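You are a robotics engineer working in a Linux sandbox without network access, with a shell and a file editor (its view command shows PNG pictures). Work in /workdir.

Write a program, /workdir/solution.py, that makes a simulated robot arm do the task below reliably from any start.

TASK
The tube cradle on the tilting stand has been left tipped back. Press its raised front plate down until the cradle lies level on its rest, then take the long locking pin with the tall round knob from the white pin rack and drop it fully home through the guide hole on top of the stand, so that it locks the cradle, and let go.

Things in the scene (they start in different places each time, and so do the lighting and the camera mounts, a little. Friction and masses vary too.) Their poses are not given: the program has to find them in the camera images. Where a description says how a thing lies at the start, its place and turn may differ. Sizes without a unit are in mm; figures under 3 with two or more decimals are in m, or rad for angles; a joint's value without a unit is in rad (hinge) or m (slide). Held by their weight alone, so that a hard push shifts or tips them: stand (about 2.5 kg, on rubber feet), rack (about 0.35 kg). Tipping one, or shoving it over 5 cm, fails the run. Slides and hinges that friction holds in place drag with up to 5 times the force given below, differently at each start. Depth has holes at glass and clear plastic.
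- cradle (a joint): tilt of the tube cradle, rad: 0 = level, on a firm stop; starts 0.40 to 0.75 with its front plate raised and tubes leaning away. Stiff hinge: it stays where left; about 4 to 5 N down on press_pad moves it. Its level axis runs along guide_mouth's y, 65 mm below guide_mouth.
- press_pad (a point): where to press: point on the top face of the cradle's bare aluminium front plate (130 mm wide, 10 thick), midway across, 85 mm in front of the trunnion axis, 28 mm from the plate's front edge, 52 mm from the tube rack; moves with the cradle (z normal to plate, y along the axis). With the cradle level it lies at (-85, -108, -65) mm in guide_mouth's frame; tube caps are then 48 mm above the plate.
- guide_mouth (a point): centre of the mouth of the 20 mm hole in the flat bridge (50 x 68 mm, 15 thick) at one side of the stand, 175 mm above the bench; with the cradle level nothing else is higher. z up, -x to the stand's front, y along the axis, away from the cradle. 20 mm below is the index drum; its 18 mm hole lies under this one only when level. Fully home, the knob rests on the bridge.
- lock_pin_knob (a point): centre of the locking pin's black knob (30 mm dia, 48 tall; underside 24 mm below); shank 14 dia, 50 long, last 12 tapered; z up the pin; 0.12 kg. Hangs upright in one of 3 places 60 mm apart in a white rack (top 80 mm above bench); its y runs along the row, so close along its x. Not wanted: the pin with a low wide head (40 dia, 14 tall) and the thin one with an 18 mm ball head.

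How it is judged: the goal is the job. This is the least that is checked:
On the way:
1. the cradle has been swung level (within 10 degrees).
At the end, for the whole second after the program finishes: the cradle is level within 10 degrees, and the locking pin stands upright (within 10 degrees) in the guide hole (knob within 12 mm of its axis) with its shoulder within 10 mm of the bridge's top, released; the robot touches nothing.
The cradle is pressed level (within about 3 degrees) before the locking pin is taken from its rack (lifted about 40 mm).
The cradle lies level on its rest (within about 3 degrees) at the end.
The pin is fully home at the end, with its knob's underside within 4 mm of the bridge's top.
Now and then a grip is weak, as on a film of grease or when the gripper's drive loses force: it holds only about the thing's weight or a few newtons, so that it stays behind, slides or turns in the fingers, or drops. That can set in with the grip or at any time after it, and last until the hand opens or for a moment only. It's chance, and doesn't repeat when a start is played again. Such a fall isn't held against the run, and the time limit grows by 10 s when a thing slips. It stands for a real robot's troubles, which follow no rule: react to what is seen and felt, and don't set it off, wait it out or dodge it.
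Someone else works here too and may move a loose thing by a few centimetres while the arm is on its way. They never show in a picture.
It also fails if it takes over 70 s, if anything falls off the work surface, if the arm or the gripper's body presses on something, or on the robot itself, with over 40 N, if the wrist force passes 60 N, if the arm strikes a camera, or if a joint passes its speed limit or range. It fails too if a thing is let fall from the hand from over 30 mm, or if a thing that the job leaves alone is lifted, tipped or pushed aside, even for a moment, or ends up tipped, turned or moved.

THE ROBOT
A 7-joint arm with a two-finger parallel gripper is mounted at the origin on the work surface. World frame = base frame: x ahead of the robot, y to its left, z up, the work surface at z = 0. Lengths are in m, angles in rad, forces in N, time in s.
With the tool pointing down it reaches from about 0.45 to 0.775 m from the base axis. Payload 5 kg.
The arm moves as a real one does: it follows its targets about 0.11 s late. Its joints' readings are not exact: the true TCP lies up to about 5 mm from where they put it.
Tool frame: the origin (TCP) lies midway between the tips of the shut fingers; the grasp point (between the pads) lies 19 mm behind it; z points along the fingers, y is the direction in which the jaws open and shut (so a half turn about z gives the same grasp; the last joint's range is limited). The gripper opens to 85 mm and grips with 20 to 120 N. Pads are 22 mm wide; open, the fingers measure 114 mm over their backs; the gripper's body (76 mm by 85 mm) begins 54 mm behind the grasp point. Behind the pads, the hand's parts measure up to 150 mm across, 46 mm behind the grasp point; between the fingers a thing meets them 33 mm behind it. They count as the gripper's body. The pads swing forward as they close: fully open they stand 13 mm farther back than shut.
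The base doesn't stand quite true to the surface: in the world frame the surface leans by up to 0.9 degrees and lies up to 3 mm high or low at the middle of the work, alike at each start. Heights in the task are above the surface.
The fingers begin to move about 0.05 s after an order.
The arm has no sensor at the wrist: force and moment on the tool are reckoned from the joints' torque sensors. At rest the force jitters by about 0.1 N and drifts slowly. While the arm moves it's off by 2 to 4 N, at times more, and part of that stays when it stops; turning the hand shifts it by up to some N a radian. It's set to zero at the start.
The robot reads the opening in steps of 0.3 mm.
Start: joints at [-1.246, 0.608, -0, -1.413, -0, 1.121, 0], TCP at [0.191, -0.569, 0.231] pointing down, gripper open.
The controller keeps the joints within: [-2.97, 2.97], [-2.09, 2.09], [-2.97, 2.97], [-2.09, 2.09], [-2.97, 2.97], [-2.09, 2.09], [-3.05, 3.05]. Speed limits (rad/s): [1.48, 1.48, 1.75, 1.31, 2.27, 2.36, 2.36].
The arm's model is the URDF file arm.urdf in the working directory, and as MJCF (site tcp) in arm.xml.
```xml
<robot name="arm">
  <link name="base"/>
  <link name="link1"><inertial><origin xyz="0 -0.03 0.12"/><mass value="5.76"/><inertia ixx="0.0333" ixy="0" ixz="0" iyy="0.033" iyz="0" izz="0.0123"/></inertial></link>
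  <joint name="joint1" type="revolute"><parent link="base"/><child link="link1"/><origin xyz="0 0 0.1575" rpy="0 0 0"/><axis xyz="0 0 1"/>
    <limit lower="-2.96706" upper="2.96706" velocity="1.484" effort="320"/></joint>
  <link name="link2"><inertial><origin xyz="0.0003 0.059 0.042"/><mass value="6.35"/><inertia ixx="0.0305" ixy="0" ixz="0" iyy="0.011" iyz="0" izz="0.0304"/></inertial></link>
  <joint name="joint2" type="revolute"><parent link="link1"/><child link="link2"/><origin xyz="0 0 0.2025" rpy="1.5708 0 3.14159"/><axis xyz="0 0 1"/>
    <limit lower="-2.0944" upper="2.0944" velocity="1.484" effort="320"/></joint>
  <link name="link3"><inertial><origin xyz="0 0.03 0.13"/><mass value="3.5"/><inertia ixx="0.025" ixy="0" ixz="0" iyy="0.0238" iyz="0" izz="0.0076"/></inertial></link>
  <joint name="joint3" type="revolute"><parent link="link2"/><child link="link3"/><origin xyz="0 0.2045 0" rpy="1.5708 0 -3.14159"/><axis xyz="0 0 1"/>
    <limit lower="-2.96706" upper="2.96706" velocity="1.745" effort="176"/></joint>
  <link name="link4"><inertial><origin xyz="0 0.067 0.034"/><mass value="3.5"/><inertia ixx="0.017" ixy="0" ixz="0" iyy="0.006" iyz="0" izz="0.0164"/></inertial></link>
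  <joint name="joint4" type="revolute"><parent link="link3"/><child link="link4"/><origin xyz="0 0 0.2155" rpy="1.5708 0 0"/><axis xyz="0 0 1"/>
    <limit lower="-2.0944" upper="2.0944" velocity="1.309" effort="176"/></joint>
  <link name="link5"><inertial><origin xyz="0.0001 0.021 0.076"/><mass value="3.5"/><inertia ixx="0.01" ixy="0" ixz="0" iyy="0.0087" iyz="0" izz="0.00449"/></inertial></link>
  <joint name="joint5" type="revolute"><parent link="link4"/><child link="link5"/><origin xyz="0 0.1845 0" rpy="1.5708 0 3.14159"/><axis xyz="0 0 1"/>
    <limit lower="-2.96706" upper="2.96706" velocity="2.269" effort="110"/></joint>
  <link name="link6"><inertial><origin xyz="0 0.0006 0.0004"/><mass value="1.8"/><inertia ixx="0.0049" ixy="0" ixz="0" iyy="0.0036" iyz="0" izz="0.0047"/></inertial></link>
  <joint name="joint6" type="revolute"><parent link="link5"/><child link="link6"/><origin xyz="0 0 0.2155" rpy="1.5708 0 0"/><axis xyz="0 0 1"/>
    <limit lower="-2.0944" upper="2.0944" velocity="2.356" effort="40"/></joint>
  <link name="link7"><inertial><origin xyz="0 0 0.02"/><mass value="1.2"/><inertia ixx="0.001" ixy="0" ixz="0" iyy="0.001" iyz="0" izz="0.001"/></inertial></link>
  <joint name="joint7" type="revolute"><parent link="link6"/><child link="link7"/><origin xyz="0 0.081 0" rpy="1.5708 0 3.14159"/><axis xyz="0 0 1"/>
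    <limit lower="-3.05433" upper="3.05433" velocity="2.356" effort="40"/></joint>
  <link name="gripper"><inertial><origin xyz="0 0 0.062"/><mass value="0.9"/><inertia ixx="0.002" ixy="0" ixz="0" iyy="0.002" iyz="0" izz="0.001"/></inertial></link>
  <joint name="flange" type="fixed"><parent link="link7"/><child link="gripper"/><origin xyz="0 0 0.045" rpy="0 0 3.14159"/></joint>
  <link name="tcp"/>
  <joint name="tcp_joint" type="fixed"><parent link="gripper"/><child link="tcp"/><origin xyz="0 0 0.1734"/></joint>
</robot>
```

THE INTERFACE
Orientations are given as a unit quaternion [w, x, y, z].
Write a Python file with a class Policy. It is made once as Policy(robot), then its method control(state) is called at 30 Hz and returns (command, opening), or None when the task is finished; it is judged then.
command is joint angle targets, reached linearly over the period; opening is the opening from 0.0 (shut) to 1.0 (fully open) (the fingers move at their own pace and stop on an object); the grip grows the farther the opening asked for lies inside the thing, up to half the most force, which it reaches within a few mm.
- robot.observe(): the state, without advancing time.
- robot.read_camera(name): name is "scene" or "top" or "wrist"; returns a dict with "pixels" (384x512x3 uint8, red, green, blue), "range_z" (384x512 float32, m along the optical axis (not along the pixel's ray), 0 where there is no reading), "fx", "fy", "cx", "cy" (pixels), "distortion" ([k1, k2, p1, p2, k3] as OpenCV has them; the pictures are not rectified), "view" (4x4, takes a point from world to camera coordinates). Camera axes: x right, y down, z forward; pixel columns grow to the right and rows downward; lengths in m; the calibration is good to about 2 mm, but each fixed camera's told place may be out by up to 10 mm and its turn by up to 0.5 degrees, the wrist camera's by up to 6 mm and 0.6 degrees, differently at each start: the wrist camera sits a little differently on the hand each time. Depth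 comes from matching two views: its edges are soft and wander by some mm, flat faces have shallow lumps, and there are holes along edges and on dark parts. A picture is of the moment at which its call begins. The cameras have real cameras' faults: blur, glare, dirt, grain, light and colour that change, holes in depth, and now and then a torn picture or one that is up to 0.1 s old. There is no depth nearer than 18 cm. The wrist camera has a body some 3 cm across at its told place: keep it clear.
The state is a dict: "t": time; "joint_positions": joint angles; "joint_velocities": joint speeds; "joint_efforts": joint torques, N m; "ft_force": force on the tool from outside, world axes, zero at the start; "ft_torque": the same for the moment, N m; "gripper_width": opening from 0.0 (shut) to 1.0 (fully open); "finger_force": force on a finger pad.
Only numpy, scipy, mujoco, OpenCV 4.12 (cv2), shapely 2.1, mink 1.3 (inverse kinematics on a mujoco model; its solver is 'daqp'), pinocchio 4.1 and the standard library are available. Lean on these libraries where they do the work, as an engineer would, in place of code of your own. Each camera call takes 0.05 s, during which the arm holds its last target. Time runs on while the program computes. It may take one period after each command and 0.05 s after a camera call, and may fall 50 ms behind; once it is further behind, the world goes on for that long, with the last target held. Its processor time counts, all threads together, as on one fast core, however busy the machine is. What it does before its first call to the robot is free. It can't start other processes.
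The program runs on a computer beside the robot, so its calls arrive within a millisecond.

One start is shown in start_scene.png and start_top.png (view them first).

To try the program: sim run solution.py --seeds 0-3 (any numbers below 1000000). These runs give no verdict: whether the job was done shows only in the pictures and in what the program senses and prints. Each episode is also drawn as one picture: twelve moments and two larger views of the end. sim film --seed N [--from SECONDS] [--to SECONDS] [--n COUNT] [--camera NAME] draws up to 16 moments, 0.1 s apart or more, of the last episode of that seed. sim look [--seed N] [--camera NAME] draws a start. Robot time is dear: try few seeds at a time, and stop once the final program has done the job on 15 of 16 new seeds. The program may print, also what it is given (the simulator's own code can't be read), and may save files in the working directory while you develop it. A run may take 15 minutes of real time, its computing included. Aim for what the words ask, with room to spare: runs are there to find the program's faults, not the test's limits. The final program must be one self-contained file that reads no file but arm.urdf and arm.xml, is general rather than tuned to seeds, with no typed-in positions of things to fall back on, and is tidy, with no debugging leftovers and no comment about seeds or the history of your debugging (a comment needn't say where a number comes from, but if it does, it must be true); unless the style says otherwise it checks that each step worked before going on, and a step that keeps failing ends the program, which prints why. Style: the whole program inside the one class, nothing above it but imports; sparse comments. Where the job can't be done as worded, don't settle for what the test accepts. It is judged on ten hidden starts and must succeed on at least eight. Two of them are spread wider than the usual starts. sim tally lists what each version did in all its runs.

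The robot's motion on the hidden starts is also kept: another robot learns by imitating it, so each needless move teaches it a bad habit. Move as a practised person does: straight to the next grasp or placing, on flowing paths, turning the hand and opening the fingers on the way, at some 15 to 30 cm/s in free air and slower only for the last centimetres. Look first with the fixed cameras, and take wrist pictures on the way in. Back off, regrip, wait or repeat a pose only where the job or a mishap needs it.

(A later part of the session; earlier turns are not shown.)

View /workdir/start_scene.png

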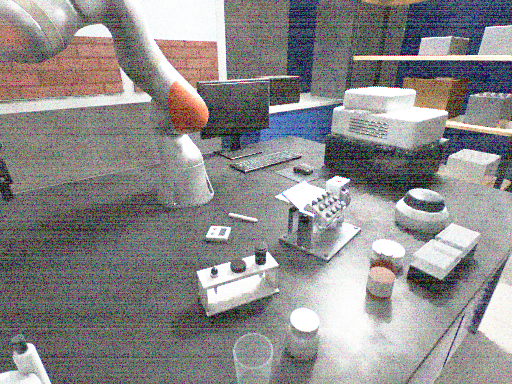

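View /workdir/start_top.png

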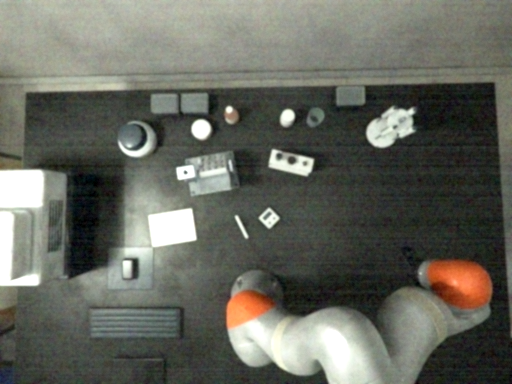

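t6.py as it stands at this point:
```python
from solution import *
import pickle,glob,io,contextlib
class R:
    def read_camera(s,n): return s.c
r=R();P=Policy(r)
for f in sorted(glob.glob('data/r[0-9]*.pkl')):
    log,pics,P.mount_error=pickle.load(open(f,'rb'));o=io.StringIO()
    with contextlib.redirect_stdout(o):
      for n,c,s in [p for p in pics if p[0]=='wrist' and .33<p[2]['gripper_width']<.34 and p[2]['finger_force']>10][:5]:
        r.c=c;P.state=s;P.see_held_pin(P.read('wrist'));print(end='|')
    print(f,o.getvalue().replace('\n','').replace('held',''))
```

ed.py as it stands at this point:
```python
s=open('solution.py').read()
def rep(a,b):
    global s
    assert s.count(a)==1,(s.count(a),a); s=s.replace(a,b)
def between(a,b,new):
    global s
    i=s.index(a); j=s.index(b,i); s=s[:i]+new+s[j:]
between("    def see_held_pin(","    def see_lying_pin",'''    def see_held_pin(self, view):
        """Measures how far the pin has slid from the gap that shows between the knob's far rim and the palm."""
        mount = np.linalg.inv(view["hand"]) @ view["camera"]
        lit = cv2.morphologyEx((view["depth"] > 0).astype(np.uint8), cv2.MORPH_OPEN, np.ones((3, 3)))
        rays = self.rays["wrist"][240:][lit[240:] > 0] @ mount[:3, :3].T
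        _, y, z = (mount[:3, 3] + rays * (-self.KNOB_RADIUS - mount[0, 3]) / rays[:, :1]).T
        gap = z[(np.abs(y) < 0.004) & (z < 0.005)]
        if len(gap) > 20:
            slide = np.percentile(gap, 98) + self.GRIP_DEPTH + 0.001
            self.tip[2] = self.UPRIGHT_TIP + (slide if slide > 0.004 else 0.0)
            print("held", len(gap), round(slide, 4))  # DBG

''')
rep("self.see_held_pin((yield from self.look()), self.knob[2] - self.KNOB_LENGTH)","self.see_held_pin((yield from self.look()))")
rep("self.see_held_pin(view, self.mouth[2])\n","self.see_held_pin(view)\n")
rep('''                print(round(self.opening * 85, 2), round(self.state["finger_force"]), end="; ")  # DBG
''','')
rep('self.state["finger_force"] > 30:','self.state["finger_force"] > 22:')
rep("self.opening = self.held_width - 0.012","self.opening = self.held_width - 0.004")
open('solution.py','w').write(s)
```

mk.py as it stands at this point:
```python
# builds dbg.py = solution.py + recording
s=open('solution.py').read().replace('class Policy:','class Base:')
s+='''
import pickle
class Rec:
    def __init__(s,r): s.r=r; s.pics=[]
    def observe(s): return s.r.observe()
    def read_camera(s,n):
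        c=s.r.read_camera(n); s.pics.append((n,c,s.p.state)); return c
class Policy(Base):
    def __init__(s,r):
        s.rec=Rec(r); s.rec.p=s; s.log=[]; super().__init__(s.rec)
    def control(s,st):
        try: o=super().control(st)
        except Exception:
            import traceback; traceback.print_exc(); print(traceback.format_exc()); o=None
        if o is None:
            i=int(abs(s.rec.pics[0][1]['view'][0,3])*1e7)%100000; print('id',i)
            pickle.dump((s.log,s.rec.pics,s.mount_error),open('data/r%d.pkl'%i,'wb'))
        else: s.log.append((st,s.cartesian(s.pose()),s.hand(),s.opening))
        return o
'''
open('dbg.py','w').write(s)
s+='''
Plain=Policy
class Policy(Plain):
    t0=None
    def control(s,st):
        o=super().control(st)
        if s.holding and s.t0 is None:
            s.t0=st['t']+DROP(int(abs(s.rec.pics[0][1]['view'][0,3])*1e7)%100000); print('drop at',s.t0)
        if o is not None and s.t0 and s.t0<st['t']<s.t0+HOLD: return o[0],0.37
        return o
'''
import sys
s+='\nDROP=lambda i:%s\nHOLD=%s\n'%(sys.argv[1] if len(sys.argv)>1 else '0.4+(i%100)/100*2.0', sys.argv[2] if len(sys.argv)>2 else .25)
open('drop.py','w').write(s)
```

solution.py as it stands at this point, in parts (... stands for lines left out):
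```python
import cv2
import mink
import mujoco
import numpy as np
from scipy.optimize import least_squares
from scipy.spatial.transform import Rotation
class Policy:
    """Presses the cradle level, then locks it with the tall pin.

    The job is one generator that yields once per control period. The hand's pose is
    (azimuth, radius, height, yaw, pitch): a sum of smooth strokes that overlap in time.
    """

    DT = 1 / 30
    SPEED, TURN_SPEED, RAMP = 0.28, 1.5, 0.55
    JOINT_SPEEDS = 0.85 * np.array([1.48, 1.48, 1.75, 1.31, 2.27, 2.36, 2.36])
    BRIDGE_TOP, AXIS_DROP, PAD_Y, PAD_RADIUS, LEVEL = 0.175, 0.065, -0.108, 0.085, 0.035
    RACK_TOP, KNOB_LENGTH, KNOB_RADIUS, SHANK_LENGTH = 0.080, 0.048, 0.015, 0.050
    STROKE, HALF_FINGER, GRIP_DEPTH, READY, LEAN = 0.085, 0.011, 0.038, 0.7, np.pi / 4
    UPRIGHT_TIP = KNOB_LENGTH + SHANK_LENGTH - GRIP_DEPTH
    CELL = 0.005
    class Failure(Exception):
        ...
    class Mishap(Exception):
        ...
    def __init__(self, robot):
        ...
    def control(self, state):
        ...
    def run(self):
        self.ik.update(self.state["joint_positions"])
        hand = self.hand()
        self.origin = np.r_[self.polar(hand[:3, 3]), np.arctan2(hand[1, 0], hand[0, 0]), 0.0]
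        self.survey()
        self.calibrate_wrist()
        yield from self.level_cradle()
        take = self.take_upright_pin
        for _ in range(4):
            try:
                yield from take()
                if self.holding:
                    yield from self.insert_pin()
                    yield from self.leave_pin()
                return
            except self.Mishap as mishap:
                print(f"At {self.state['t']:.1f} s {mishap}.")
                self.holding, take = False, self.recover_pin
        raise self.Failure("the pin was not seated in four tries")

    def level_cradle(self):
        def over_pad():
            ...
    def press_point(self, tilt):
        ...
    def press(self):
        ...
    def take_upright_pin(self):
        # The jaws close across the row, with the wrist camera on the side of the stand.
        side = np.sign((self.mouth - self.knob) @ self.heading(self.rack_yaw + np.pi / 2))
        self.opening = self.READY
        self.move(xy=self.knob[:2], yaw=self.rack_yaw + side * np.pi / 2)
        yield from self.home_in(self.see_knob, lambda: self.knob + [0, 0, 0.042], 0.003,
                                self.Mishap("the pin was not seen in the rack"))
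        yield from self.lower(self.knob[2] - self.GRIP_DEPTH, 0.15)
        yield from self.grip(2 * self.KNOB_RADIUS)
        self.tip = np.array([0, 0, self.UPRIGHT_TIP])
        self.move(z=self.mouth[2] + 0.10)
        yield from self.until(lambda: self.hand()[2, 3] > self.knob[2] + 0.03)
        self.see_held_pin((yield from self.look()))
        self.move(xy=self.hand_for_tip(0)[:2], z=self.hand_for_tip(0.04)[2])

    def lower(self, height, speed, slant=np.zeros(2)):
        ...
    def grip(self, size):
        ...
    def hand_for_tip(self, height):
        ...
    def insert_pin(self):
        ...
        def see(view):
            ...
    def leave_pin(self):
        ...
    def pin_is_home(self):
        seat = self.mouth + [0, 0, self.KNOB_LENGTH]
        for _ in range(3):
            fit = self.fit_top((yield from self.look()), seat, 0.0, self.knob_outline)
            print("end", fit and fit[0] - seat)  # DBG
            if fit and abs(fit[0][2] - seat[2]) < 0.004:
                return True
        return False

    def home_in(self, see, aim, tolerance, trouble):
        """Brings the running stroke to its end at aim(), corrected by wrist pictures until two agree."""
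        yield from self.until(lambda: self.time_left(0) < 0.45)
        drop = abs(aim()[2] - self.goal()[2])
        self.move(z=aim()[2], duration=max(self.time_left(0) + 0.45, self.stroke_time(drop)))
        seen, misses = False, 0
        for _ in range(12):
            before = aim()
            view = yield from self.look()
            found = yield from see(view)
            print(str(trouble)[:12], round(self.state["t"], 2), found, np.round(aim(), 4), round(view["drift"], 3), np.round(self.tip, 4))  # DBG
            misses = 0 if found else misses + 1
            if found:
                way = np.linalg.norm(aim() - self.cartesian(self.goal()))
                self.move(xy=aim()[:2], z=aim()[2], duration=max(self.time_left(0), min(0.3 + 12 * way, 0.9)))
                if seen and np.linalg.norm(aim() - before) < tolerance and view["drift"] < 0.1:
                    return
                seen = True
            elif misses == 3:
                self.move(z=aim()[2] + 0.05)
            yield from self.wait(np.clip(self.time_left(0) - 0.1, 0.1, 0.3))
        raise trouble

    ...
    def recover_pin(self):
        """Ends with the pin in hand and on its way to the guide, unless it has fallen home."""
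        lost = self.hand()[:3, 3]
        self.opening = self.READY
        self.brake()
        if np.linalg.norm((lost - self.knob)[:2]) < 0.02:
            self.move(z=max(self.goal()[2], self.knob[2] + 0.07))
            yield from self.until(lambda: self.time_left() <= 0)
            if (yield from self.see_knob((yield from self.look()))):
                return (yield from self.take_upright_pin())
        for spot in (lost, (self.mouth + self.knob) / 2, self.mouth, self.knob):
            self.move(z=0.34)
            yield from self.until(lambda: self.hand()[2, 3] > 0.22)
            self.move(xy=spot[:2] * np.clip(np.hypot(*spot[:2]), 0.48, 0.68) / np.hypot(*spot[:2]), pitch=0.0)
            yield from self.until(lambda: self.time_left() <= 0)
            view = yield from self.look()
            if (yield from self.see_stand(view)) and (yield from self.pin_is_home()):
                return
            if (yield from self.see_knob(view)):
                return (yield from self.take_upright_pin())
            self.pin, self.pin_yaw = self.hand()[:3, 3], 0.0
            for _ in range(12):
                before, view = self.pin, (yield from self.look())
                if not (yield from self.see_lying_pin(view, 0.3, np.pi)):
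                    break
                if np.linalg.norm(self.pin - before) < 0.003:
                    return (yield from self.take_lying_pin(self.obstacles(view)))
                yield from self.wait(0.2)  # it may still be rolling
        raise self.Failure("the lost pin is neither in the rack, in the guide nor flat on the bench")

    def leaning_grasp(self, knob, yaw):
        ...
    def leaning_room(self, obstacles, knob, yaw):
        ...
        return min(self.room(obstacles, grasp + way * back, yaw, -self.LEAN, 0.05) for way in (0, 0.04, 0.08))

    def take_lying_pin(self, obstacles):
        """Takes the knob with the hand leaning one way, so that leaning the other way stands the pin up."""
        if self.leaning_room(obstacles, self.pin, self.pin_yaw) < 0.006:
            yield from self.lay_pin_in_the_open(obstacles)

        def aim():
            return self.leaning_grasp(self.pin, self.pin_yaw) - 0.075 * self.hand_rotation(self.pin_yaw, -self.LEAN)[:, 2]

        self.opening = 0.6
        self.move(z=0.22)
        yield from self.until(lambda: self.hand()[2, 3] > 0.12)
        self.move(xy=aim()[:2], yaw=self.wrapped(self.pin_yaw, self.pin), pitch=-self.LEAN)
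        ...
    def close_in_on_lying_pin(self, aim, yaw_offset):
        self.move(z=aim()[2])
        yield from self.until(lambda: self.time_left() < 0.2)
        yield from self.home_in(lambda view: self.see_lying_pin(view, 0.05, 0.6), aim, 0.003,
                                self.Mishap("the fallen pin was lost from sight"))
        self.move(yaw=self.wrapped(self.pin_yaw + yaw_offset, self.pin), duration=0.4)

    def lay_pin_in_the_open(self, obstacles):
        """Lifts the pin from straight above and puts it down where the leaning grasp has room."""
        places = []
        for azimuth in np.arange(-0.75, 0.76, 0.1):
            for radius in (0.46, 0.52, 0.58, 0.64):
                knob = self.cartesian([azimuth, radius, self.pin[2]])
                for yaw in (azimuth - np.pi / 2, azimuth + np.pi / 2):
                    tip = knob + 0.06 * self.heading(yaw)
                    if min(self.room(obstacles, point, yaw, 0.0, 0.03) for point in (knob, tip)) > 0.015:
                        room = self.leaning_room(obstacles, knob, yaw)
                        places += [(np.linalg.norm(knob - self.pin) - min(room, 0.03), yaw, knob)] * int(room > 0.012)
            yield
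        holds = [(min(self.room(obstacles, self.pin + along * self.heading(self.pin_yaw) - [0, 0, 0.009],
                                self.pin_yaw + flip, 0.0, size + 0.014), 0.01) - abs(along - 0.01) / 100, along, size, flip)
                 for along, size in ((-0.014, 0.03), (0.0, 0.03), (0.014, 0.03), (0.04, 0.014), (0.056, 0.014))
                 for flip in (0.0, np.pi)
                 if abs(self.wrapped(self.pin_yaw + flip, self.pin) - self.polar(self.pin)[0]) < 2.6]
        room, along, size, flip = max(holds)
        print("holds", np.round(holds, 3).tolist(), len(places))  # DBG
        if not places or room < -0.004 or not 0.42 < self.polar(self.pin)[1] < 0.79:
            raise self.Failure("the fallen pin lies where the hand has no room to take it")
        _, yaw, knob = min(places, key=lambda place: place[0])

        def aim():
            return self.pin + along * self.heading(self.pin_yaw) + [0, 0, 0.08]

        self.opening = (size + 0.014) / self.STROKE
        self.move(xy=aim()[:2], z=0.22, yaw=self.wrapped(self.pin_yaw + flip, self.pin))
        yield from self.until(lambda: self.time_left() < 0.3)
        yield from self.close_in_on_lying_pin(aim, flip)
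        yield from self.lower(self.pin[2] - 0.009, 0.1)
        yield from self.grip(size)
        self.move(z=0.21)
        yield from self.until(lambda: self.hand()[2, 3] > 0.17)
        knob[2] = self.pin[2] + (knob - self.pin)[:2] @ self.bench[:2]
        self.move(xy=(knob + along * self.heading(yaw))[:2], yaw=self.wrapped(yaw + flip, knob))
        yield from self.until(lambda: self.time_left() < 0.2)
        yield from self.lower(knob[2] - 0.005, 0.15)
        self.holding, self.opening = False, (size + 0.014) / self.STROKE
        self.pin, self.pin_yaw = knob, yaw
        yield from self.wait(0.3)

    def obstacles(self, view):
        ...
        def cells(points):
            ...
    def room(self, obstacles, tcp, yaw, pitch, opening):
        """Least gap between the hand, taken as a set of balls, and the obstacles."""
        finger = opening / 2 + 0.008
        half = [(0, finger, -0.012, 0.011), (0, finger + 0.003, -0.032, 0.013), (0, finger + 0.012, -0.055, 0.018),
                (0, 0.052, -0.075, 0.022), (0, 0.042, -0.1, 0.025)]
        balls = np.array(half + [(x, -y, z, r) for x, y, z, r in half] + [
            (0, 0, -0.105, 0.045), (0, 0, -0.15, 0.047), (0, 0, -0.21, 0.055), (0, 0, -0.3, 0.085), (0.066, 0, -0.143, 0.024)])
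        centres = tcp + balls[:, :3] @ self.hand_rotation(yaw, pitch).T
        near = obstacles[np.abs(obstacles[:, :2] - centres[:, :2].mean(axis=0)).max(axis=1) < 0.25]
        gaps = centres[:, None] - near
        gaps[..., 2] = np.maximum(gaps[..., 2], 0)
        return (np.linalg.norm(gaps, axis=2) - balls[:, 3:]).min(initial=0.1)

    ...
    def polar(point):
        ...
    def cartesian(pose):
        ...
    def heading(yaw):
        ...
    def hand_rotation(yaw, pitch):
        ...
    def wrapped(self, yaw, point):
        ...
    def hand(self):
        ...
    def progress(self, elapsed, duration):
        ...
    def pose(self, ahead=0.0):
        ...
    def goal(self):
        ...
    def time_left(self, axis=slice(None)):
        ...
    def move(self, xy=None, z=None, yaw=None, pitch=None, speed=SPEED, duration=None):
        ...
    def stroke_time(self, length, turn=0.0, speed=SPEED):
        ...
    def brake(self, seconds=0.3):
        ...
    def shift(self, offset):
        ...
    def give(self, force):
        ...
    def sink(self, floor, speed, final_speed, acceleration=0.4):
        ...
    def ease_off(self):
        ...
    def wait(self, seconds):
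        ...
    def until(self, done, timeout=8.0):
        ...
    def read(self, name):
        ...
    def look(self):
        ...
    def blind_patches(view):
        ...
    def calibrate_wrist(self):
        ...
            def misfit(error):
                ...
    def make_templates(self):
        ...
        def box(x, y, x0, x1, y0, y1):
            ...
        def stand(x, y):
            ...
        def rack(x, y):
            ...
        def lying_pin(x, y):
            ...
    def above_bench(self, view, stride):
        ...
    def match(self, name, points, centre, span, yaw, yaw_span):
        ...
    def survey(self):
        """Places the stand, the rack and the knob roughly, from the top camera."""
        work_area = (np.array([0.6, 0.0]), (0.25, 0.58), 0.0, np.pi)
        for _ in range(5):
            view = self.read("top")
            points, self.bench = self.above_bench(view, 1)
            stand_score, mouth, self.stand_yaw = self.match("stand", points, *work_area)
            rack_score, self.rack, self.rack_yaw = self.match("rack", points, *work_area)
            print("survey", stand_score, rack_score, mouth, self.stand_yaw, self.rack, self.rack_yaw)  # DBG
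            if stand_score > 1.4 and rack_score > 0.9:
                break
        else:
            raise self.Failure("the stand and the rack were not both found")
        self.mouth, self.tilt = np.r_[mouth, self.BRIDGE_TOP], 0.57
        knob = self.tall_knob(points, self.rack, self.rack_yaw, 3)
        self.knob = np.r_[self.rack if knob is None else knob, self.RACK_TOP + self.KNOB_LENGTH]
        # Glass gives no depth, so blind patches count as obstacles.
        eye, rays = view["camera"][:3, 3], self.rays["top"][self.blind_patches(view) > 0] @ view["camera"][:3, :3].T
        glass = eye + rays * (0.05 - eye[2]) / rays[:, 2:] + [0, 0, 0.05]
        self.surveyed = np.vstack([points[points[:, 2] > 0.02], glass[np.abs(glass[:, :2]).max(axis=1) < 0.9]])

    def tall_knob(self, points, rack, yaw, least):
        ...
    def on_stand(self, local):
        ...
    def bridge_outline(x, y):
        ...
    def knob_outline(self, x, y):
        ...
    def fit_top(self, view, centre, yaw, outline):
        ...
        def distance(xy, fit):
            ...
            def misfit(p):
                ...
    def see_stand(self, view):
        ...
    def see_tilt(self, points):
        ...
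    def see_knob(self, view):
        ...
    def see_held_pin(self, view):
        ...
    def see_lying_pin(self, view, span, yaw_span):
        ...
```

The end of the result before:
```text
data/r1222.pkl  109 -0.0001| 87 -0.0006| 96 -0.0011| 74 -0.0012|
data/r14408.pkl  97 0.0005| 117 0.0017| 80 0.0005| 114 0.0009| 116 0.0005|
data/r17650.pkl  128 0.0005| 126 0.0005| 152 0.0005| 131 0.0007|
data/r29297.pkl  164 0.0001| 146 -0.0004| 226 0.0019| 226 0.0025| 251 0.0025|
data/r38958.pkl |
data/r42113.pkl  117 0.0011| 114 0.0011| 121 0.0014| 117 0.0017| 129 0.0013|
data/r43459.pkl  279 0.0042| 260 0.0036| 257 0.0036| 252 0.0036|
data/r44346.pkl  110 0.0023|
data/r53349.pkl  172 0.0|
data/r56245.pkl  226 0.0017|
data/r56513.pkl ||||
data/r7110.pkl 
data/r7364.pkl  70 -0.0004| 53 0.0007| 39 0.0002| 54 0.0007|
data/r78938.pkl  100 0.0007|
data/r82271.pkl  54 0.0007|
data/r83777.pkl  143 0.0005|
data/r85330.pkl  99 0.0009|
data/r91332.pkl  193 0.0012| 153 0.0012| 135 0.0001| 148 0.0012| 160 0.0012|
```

```bash
cd /workdir; sed -i "s/.33<p\[2\]\['gripper_width'\]<.34/.3<p[2]['gripper_width']<.36/" t6.py; python t6.py | grep -E "53349|85330|56513"; python mk.py '0.9+(i%100)/100' 0.075; sim run drop.py --seeds 17,18 | grep -v -E "survey|mount|drawn|printed|the stand|press|tilt|holds|fit"
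```

```text
data/r53349.pkl  172 0.0| 828 0.0229| 839 0.0226| 827 0.0226| 800 0.0226|
data/r56513.pkl ||||
data/r85330.pkl  99 0.0009| 576 0.0203| 719 0.0211| 723 0.0219| 747 0.0227|
seed 17: ran (18.34 s, 0.07 s of it while the program computed)
  peaks (forces smoothed over 0.04 s; joint_speed as a share of its limit): {'wrist_N': 30.29, 'joint_speed': 0.66}
    the pin was  9.39 True [ 0.5358 -0.1359  0.1763] 0.249 [0. 0. 0.]
    the pin was  9.84 True [ 0.5353 -0.1362  0.1764] 0.058 [0. 0. 0.]
    grip 28.474004683840747 58.42837736941874
    drop at 12.3083
    held 34 -0.0003
    held 638 0.0217
    the guide ho 14.01 True [0.5949 0.3738 0.2802] 0.293 [0.     0.     0.0817]
    held 705 0.0209
    the guide ho 14.46 True [0.5943 0.3746 0.2796] 0.028 [0.     0.     0.0809]
    insert end 0.003010567595972208 [-3.04437076 -0.40174909 10.56457458] 19.198649525642395 28.77060889929742
    end [-0.00040227 -0.00109958  0.00012656]
    id 85330
seed 18: ran (16.32 s, 0.06 s of it while the program computed)
  peaks (forces smoothed over 0.04 s; joint_speed as a share of its limit): {'wrist_N': 20.6, 'joint_speed': 0.6}; upsets: ['stand was moved 35 mm at 3.2 s']
    the pin was  7.78 True [0.5168 0.2451 0.1739] 0.28 [0. 0. 0.]
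    the pin was  8.22 True [0.5154 0.2458 0.1742] 0.022 [0. 0. 0.]
    grip 28.474004683840747 58.411030573770404
    drop at 11.1517
    held 241 0.0005
    held 938 0.0231
    the guide ho 11.93 True [ 0.6166 -0.1242  0.2862] 0.279 [0.     0.     0.0831]
    held 933 0.0231
    the guide ho 12.38 True [ 0.6164 -0.1251  0.2863] 0.045 [0.     0.     0.0831]
    insert end 0.002181517480257217 [4.43641203 0.48014277 0.37100759] 17.789438241161406 28.77060889929742
    end [ 0.00013299 -0.00012832  0.00020189]
    id 70276
2 run
```

```bash
cd /workdir; cat > ed.py <<'E'
s=open('solution.py').read()
def rep(a,b):
    global s
    assert s.count(a)==1,(s.count(a),a); s=s.replace(a,b)
def between(a,b,new):
    global s
    i=s.index(a); j=s.index(b,i); s=s[:i]+new+s[j:]
between("        # The jaws close across the row","        yield from self.home_in(self.see_knob",'''        # The jaws close across the row, with the wrist camera towards the stand if the last joint allows.
        turn = np.sign((self.mouth - self.knob) @ self.heading(self.rack_yaw + np.pi / 2)) * np.pi / 2
        if abs(self.rack_yaw + turn - self.polar(self.knob)[0]) > self.MOST_TWIST:
            turn = -turn
        self.opening = self.READY
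        self.move(xy=self.knob[:2], yaw=self.rack_yaw + turn)
''')
rep("    SPEED, TURN_SPEED, RAMP = 0.28, 1.5, 0.55","    SPEED, TURN_SPEED, RAMP, MOST_TWIST = 0.28, 1.5, 0.55, 2.75")
rep("self.polar(self.pin)[0]) < 2.6]","self.polar(self.pin)[0]) < self.MOST_TWIST]")
between("            if stand_score > 1.4","        knob = self.tall_knob(points, self.rack, self.rack_yaw, 3)",'''            self.mouth, self.tilt = np.r_[mouth, self.BRIDGE_TOP], None
            self.see_tilt(points)
            if stand_score > 1.4 and rack_score > 0.9 and self.tilt is not None:
                break
        else:
            raise self.Failure("the stand and the rack were not both found")
''')
rep('''        self.opening = self.READY
        self.brake()
        if np.linalg.norm((lost - self.knob)[:2]) < 0.02:
''','''        self.opening = min(self.state["gripper_width"] + 0.15, self.READY)
        self.brake()
        if np.linalg.norm((lost - self.knob)[:2]) < 0.02:
            self.opening = self.READY
''')
rep('''            self.move(xy=spot[:2] * np.clip''','''            self.opening = self.READY
            self.move(xy=spot[:2] * np.clip''')
rep('''            return self.leaning_grasp(self.pin, self.pin_yaw) - 0.075 * self.hand_rotation(self.pin_yaw, -self.LEAN)[:, 2]
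''','''            way_in = self.hand_rotation(self.pin_yaw, -self.LEAN)[:, 2]
            return self.leaning_grasp(self.pin, self.pin_yaw) - 0.075 * way_in
''')
between("    def lay_pin_in_the_open","        def aim():\n            return self.pin + along",'''    def open_place(self, obstacles):
        """The nearest (knob, yaw) at which the pin can be laid and then taken leaning."""
        places = []
        for azimuth in np.arange(-0.75, 0.76, 0.1):
            for radius in (0.46, 0.52, 0.58, 0.64):
                knob = self.cartesian([azimuth, radius, self.pin[2]])
                knob[2] += (knob - self.pin)[:2] @ self.bench[:2]
                for yaw in (azimuth - np.pi / 2, azimuth + np.pi / 2):
                    ends = (knob, knob + 0.06 * self.heading(yaw))
                    if all(self.room(obstacles, end, yaw, 0.0, 0.03) > 0.015 for end in ends) \\
                            and self.leaning_room(obstacles, knob, yaw) > 0.012:
                        places.append((knob, yaw))
            yield
        if not places:
            raise self.Failure("there is no open place to lay the fallen pin")
        return min(places, key=lambda place: np.linalg.norm(place[0] - self.pin))

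    def hold_from_above(self, obstacles):
        """The roomiest hold on the fallen pin: (distance from the knob's centre, thickness there, hand's turn)."""
        holds = []
        for flip in (0.0, np.pi):
            yaw = self.wrapped(self.pin_yaw + flip, self.pin)
            if abs(yaw - self.polar(self.pin)[0]) < self.MOST_TWIST:
                for along, size in ((-0.014, 0.03), (0.0, 0.03), (0.014, 0.03), (0.04, 0.014), (0.056, 0.014)):
                    tcp = self.pin + along * self.heading(self.pin_yaw) - [0, 0, 0.009]
                    room = self.room(obstacles, tcp, yaw, 0.0, size + 0.014)
                    holds.append((min(room, 0.01) - abs(along - 0.01) / 100, along, size, flip))
        if max(holds)[0] < -0.004 or not 0.42 < self.polar(self.pin)[1] < 0.79:
            raise self.Failure("the fallen pin lies where the hand has no room to take it")
        return max(holds)[1:]

    def lay_pin_in_the_open(self, obstacles):
        along, size, flip = self.hold_from_above(obstacles)
        knob, yaw = yield from self.open_place(obstacles)

''')
rep("        knob[2] = self.pin[2] + (knob - self.pin)[:2] @ self.bench[:2]\n","")
between("        balls = np.array(half","        centres =",'''        middle = [(0, 0, -0.105, 0.045), (0, 0, -0.15, 0.047), (0, 0, -0.21, 0.055), (0, 0, -0.3, 0.085)]
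        camera = [(0.066, 0, -0.143, 0.024)]
        balls = np.array(half + [(x, -y, z, r) for x, y, z, r in half] + middle + camera)
''')
rep('''            view = yield from self.look()
            if (yield from self.see_stand(view)) and''','''            view = yield from self.look()
            if (yield from self.see_stand(view)) and''')
rep("            if fit and abs(fit[0][2] - seat[2]) < 0.004:","            if fit and abs(fit[0][2] - seat[2]) < 0.003:")
rep('''                    yield from self.leave_pin()
                return''','''                    yield from self.leave_pin()
                print("The cradle is level and the pin is home.")
                return''')
open('dev.py','w').write(s)
E
python ed.py; sed -i "s/open('solution.py')/open('dev.py')/" mk.py; grep -v "# DBG" dev.py > solution.py; awk 'length>120' solution.py; sim run solution.py --seeds 100-115 | grep -v -E "drawn|printed"
```

```text
seed 100: ran (19.17 s, 0.1 s of it while the program computed)
  peaks (forces smoothed over 0.04 s; joint_speed as a share of its limit): {'wrist_N': 28.03, 'joint_speed': 0.65}
    The cradle is level and the pin is home.
seed 101: ran (15.41 s, 0.07 s of it while the program computed)
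  peaks (forces smoothed over 0.04 s; joint_speed as a share of its limit): {'wrist_N': 15.34, 'joint_speed': 0.62}
    The cradle is level and the pin is home.
seed 102: ran (17.79 s, 0.16 s of it while the program computed)
  peaks (forces smoothed over 0.04 s; joint_speed as a share of its limit): {'wrist_N': 33.58, 'joint_speed': 0.66}; upsets: ['stand was moved 26 mm at 4.3 s']
    The cradle is level and the pin is home.
seed 103: ran (15.54 s, 0.21 s of it while the program computed)
  peaks (forces smoothed over 0.04 s; joint_speed as a share of its limit): {'wrist_N': 29.86, 'joint_speed': 0.66}; upsets: ['stand was moved 18 mm at 2.6 s']
    The cradle is level and the pin is home.
seed 104: ran (18.69 s, 0.09 s of it while the program computed)
  peaks (forces smoothed over 0.04 s; joint_speed as a share of its limit): {'wrist_N': 29.31, 'joint_speed': 0.64}
    The cradle is level and the pin is home.
seed 105: ran (19.22 s, 0.12 s of it while the program computed)
  peaks (forces smoothed over 0.04 s; joint_speed as a share of its limit): {'wrist_N': 25.4, 'joint_speed': 0.54}; upsets: ['stand was moved 29 mm at 5.0 s']
    The cradle is level and the pin is home.
seed 106: ran (15.41 s, 0.11 s of it while the program computed)
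  peaks (forces smoothed over 0.04 s; joint_speed as a share of its limit): {'wrist_N': 22.85, 'joint_speed': 0.66}
    The cradle is level and the pin is home.
seed 107: ran (21.32 s, 0.13 s of it while the program computed)
  peaks (forces smoothed over 0.04 s; joint_speed as a share of its limit): {'wrist_N': 29.1, 'joint_speed': 0.63}
    At 11.3 s the pin slipped out of the fingers.
    The cradle is level and the pin is home.
seed 108: ran (18.82 s, 0.09 s of it while the program computed)
  peaks (forces smoothed over 0.04 s; joint_speed as a share of its limit): {'wrist_N': 29.23, 'joint_speed': 0.59}; upsets: ['stand was moved 27 mm at 4.3 s']
    The cradle is level and the pin is home.
seed 109: ran (15.92 s, 0.12 s of it while the program computed)
  peaks (forces smoothed over 0.04 s; joint_speed as a share of its limit): {'wrist_N': 28.62, 'joint_speed': 0.66}
    The cradle is level and the pin is home.
seed 110: ran (15.81 s, 0.14 s of it while the program computed)
  peaks (forces smoothed over 0.04 s; joint_speed as a share of its limit): {'wrist_N': 21.91, 'joint_speed': 0.65}
    The cradle is level and the pin is home.
seed 111: ran (17.99 s, 0.12 s of it while the program computed)
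  peaks (forces smoothed over 0.04 s; joint_speed as a share of its limit): {'wrist_N': 25.5, 'joint_speed': 0.64}
    The cradle is level and the pin is home.
seed 112: ran (19.22 s, 0.16 s of it while the program computed)
  peaks (forces smoothed over 0.04 s; joint_speed as a share of its limit): {'wrist_N': 29.57, 'joint_speed': 0.59}
    The cradle is level and the pin is home.
seed 113: ran (17.2 s, 0.1 s of it while the program computed)
  peaks (forces smoothed over 0.04 s; joint_speed as a share of its limit): {'wrist_N': 28.53, 'joint_speed': 0.65}
    The cradle is level and the pin is home.
seed 114: ran (15.74 s, 0.14 s of it while the program computed)
  peaks (forces smoothed over 0.04 s; joint_speed as a share of its limit): {'wrist_N': 23.89, 'joint_speed': 0.64}
    The cradle is level and the pin is home.
seed 115: ran (16.04 s, 0.11 s of it while the program computed)
  peaks (forces smoothed over 0.04 s; joint_speed as a share of its limit): {'wrist_N': 30.67, 'joint_speed': 0.63}
    The cradle is level and the pin is home.
16 run
```

```bash
cd /workdir; python - <<'E'
import cv2,glob,numpy as np
ims=[cv2.resize(cv2.imread(glob.glob(f'pics/film_*_{s}.png')[0])[675:,:600],(500,375)) for s in range(100,116)]
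cv2.imwrite('o1.png',np.vstack([np.hstack(ims[k:k+4]) for k in range(0,16,4)]))
E
cp pics/film_*_107.png o2.png
sed -i 's/return o\[0\],0.37/return o[0],0.40/' mk.py; python mk.py '0.9+(i%100)/100*1.2'; sim run drop.py --seeds 20-22 | grep -E "^seed.*ran|peaks|At |Stopped|home|caught|end|grip"; sim tally | tail -20
```

View /workdir/o1.png

View /workdir/o2.png

```text
seed 20: ran (43.19 s, 0.07 s of it while the program computed)
  peaks (forces smoothed over 0.04 s; joint_speed as a share of its limit): {'wrist_N': 28.19, 'joint_speed': 0.85}; upsets: ['stand was moved 26 mm at 1.7 s']
    press end -0.000337683526646676 [-7.59610331  1.4190022  24.601694  ] 13.679259338421314 True False
    grip 28.474004683840747 58.22110363282263
    At 10.3 s the pin slipped out of the fingers.
    grip 27.880796252927396 57.20736103132367
    grip 27.880796252927396 59.52614173293114
    At 27.8 s the pin slipped out of the fingers.
    grip 27.584192037470725 59.44404434412718
    insert end 0.0025195274116097677 [-0.49255811 -0.64245602  9.23001184] 15.036790855228901 29.067213114754093
    end [-2.64138044e-03 -3.59262496e-03  5.67887425e-05]
    The cradle is level and the pin is home.
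seed 21: ran (22.38 s, 0.13 s of it while the program computed)
  peaks (forces smoothed over 0.04 s; joint_speed as a share of its limit): {'wrist_N': 22.68, 'joint_speed': 0.63}
    press end 0.0002661340322022976 [-10.35616652  -1.06038944  18.15878363] 7.8786174522274175 True False
    grip 28.474004683840747 58.66395939141512
    At 13.2 s the pin slipped out of the fingers.
    end None
    end None
    end None
    end None
    end None
    end None
    Stopped: the lost pin is neither in the rack, in the guide nor flat on the bench
seed 22: ran (37.63 s, 0.12 s of it while the program computed)
  peaks (forces smoothed over 0.04 s; joint_speed as a share of its limit): {'wrist_N': 20.06, 'joint_speed': 0.85}
    press end -0.0009629595558432735 [-8.12813117 -0.10342364 16.53636676] 5.980757780273551 True False
    grip 28.474004683840747 58.68548386730254
    At 10.9 s the pin slipped out of the fingers.
    end None
    end None
    end None
    grip 27.880796252927396 58.358405202016
    grip 27.584192037470725 58.879898339509964
    insert end 0.0021272554461427284 [1.63792707 2.03567566 0.68662995] 17.00782441534102 29.067213114754093
    end [-0.00125177 -0.00426142 -0.00052161]
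    The cradle is level and the pin is home.
version 1, grab.py: 8 runs, on seeds 0-7; peak wrist force 0 N, highest fall 0 mm, largest shift of a thing to be left alone 0 mm
version 2, base.py: 4 runs, on seeds 0-3; peak wrist force 9 N, highest fall 0 mm, largest shift of a thing to be left alone 0 mm
version 3, dbg.py: 4 runs, on seeds 0-3; peak wrist force 46 N, highest fall 0 mm, largest shift of a thing to be left alone 0 mm
version 4, dbg.py: 12 runs, on seeds 4-15; peak wrist force 35 N, highest fall 0 mm, largest shift of a thing to be left alone 0 mm
version 5, drop.py: 8 runs, on seeds 4-11; peak wrist force 38 N, highest fall 186 mm, largest shift of a thing to be left alone 3 mm
version 6, drop.py: 5 runs, on seeds 4-7,10; peak wrist force 31 N, highest fall 187 mm, largest shift of a thing to be left alone 0 mm
version 7, drop.py: 2 runs, on seeds 5,10; peak wrist force 25 N, highest fall 186 mm, largest shift of a thing to be left alone 0 mm
version 8, drop.py: 2 runs, on seeds 16-17; peak wrist force 47 N, highest fall 6 mm, largest shift of a thing to be left alone 0 mm
version 9, drop.py: 2 runs, on seeds 17-18; peak wrist force 30 N, highest fall 10 mm, largest shift of a thing to be left alone 0 mm
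version 10, solution.py as it stands: 16 runs, on seeds 100-115; peak wrist force 34 N, highest fall 0 mm, largest shift of a thing to be left alone 0 mm
version 11, drop.py: 3 runs, on seeds 20-22; peak wrist force 28 N, highest fall 180 mm, largest shift of a thing to be left alone 0 mm
```

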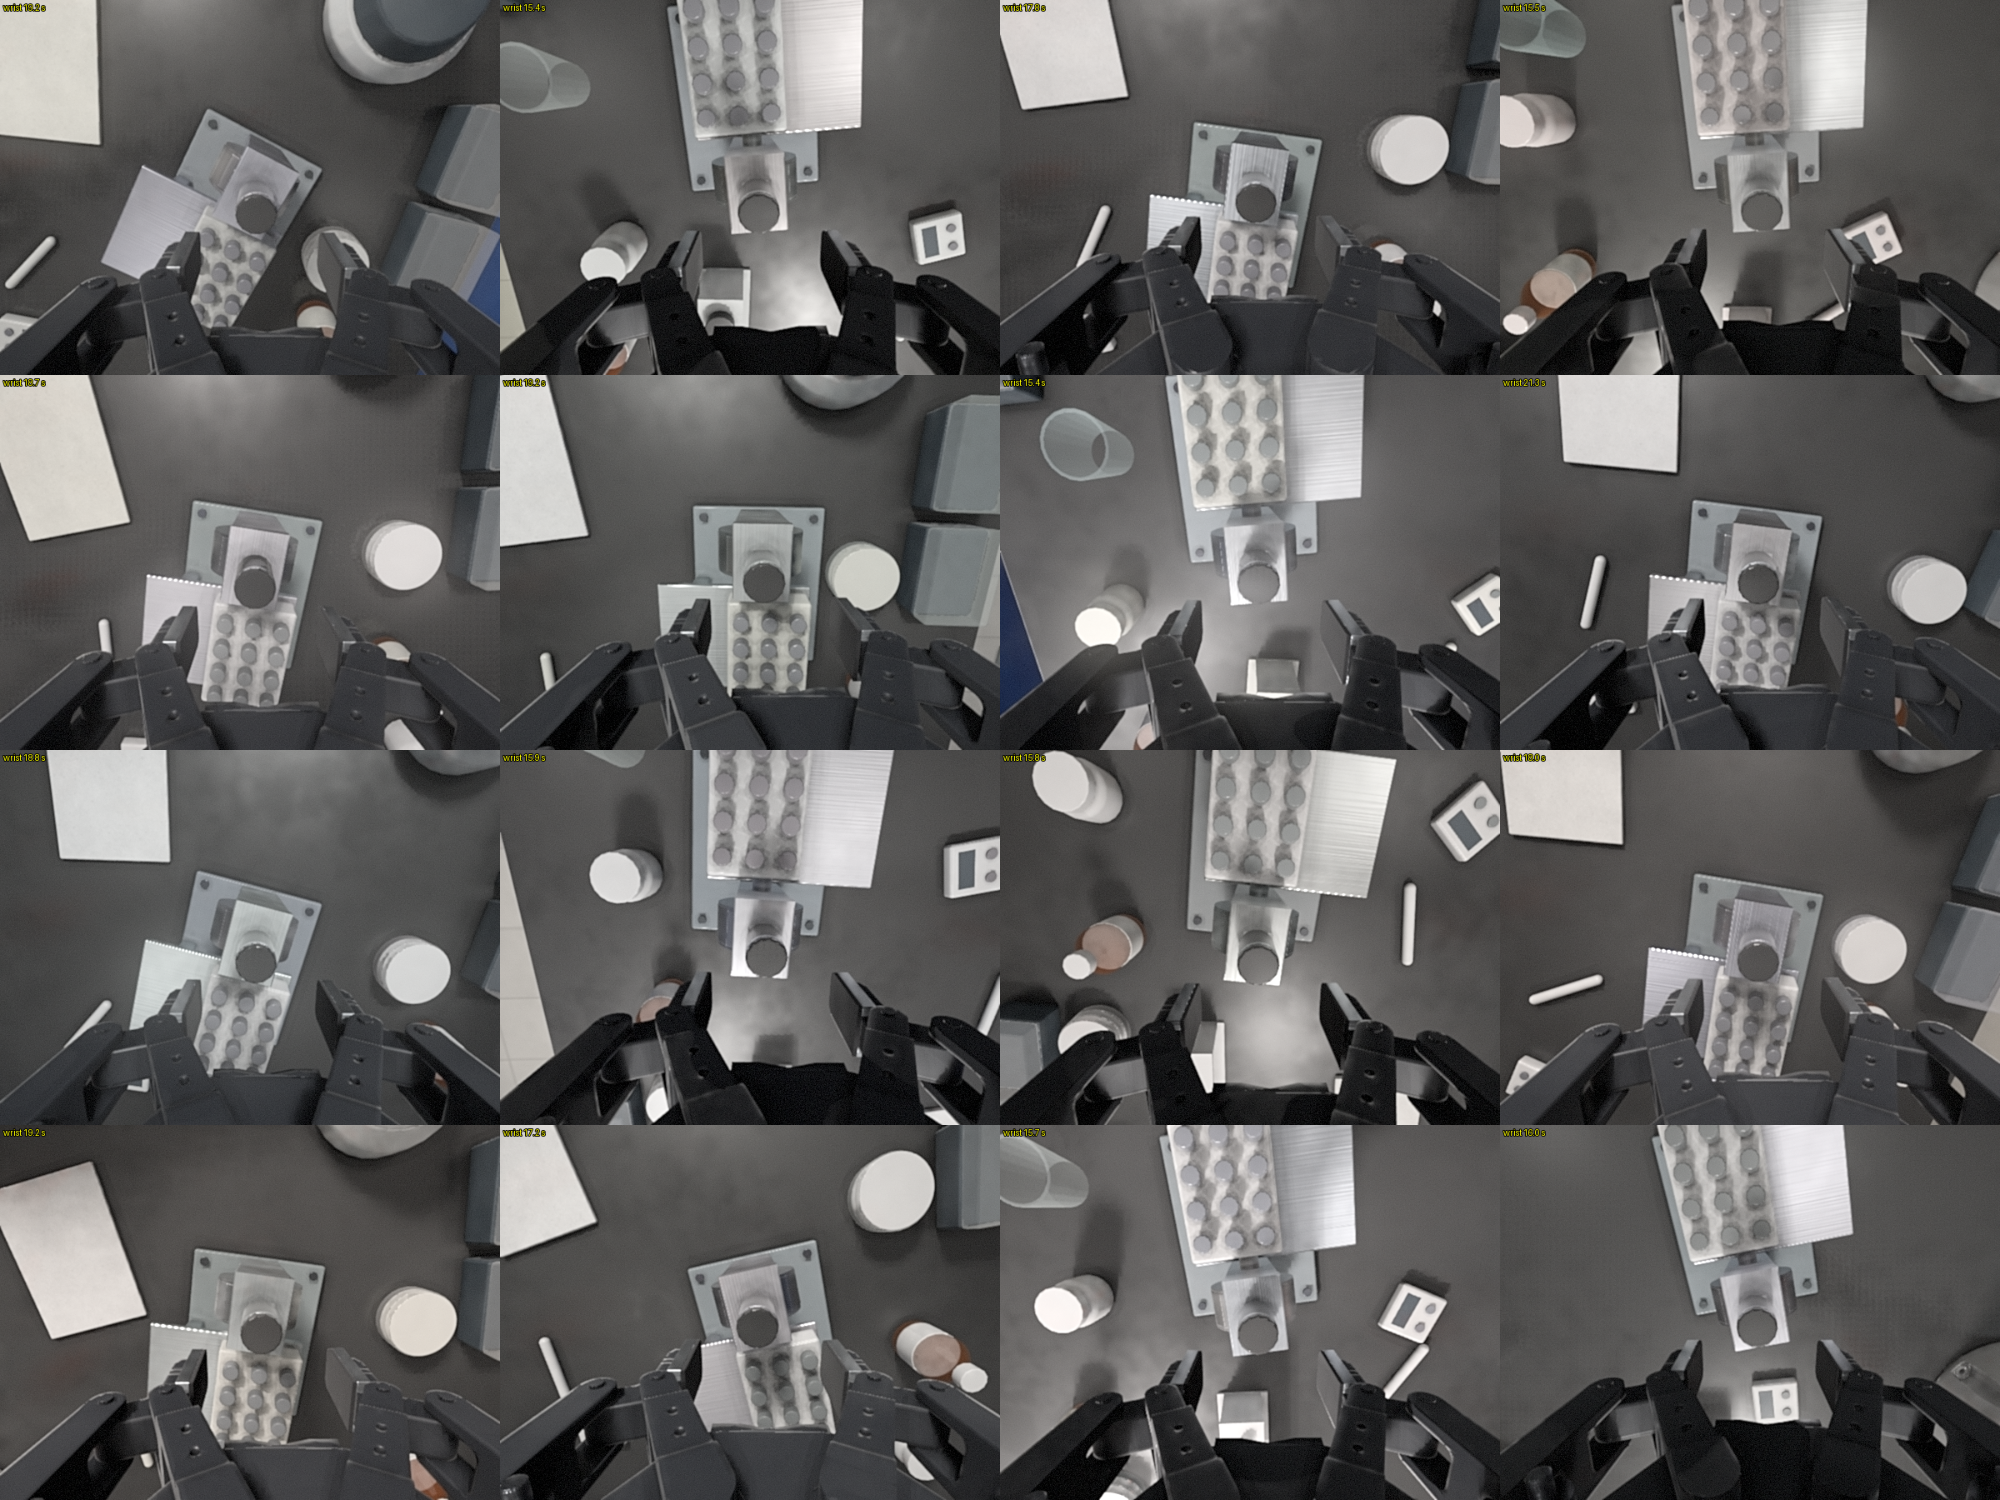

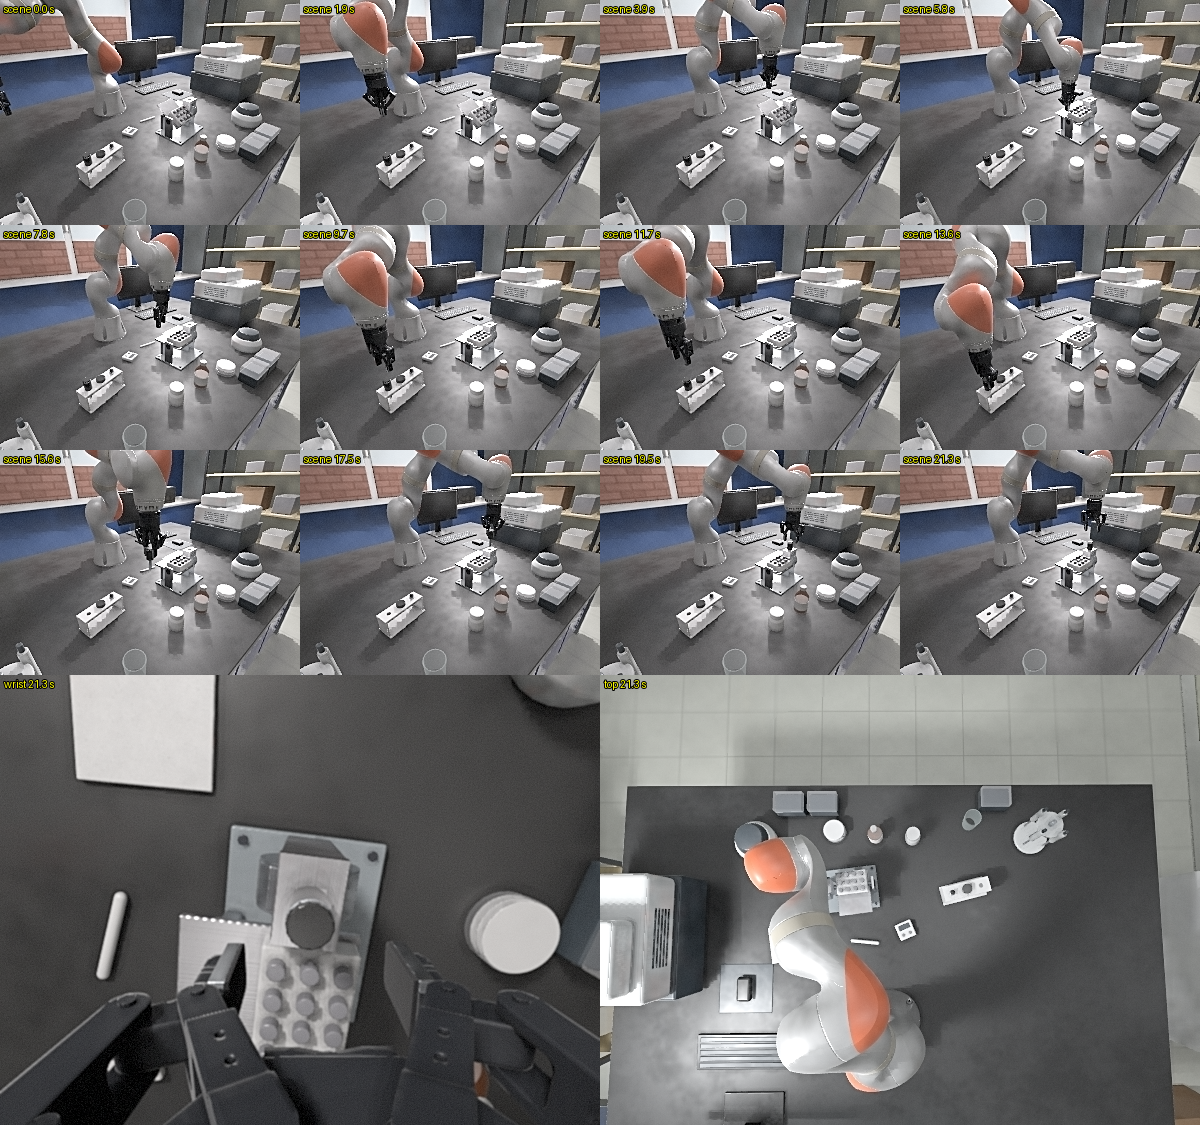

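```bash
cd /workdir; cp pics/film_*_21.png o1.png; grep -n -E "print|#" solution.py; wc -l solution.py; sed -n 60,125p solution.py
```

View /workdir/o1.png

```text
55:            print("Stopped:", failure)
68:    # ---- The job ----
84:                print("The cradle is level and the pin is home.")
87:                print(f"At {self.state['t']:.1f} s {mishap}.")
110:        # The finger's edge creeps towards the hinge, so friction steadies the stand instead of tipping it.
143:        # The jaws close across the row, with the wrist camera towards the stand if the last joint allows.
197:            # A lighter grip lets a blocked pin slide in the fingers.
214:            print("The pin caught on the way in; aiming again.")
259:    # ---- Getting a lost pin back ----
290:                yield from self.wait(0.2)  # it may still be rolling
419:    # ---- Motion ----
515:    # ---- Cameras ----
576:        print("The fingertips were not seen clearly; using the wrist camera's told place.")
578:    # ---- Finding things ----
581:        """Height-map templates: per thing and yaw, a list of (height band, footprint)."""
663:        # Glass gives no depth, so blind patches count as obstacles.
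692:        fit = np.r_[centre[:2], yaw, 0.0]  # the last entry is how much the outline has swollen
779 solution.py
        self.reach.set_target(mink.SE3.from_rotation_and_translation(turn, self.cartesian(pose)))
        for _ in range(2):
            step = mink.solve_ik(self.ik, [self.reach, self.elbow], 1.0, "daqp", 1e-6, limits=self.limits)
            self.ik.integrate_inplace(step, 1.0)
        step = self.ik.q - before
        self.ik.update(before + step / max(1.0, np.max(np.abs(step) / (self.JOINT_SPEEDS * self.DT))))
        return self.ik.q, self.opening

    # ---- The job ----

    def run(self):
        self.ik.update(self.state["joint_positions"])
        hand = self.hand()
        self.origin = np.r_[self.polar(hand[:3, 3]), np.arctan2(hand[1, 0], hand[0, 0]), 0.0]
        self.survey()
        self.calibrate_wrist()
        yield from self.level_cradle()
        take = self.take_upright_pin
        for _ in range(4):
            try:
                yield from take()
                if self.holding:
                    yield from self.insert_pin()
                    yield from self.leave_pin()
                print("The cradle is level and the pin is home.")
                return
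            except self.Mishap as mishap:
                print(f"At {self.state['t']:.1f} s {mishap}.")
                self.holding, take = False, self.recover_pin
        raise self.Failure("the pin was not seated in four tries")

    def level_cradle(self):
        def over_pad():
            return np.r_[self.press_point(self.tilt)[:2], self.mouth[2] + 0.065]

        self.opening = 0.0
        self.move(xy=over_pad()[:2], z=self.mouth[2] + 0.09, yaw=self.stand_yaw)
        for _ in range(4):
            yield from self.home_in(self.see_stand, over_pad, 0.006, self.Failure("the stand was lost from sight"))
            if self.tilt < self.LEVEL:
                return
            on_rest = yield from self.press()
            self.move(z=self.mouth[2] + 0.055)
            yield from self.until(lambda: self.hand()[2, 3] > self.mouth[2] - 0.033)
            self.see_tilt(self.above_bench((yield from self.look()), 3)[0])
            if on_rest and self.tilt < self.LEVEL:
                return
        raise self.Failure("the cradle would not go level")

    def press_point(self, tilt):
        # The finger's edge creeps towards the hinge, so friction steadies the stand instead of tipping it.
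        radius = self.PAD_RADIUS + 0.002 + 0.010 * tilt
        return self.on_stand([self.HALF_FINGER - radius * np.cos(tilt), self.PAD_Y,
                              radius * np.sin(tilt) - self.AXIS_DROP])

    def press(self):
        """Follows the pad's arc down; tells whether the firm stop was felt."""
        arc = np.array([self.press_point(tilt) for tilt in np.linspace(0, self.tilt, 20)])
        level, touch = arc[0, 2], arc[-1, 2]
        self.sink_speed, last = 0.0, arc[-1, :2]
        free, drag = [self.state["ft_force"]], []
        for _ in self.wait(8.0):
            z, force = self.hand()[2, 3], self.state["ft_force"] - np.median(free[-10:], axis=0)
            if z > touch + 0.012:
                free.append(self.state["ft_force"])
            elif z < touch - 0.003:
```

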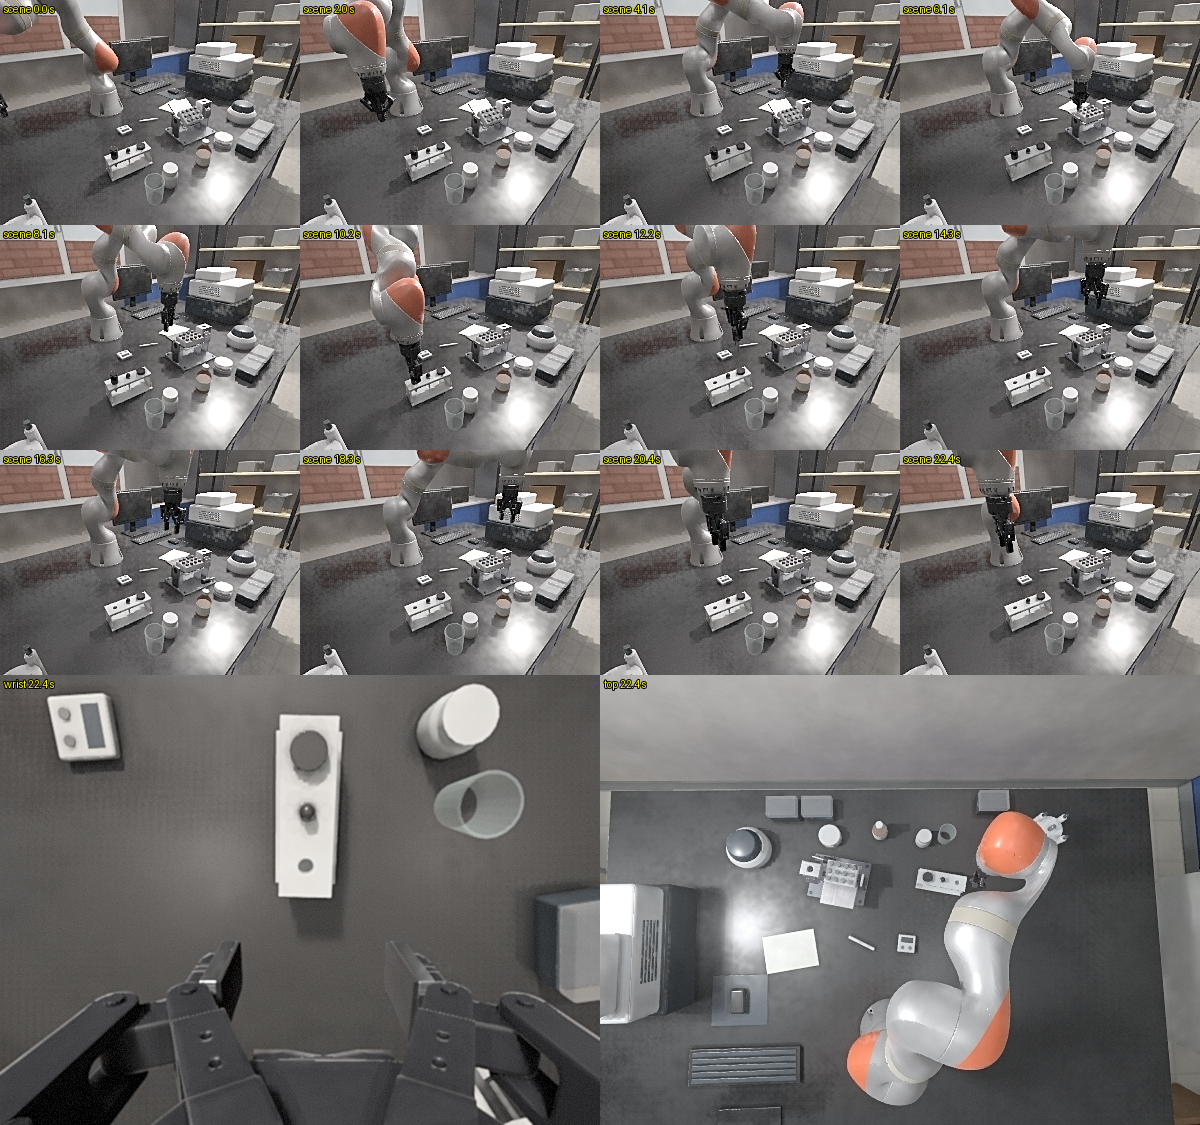

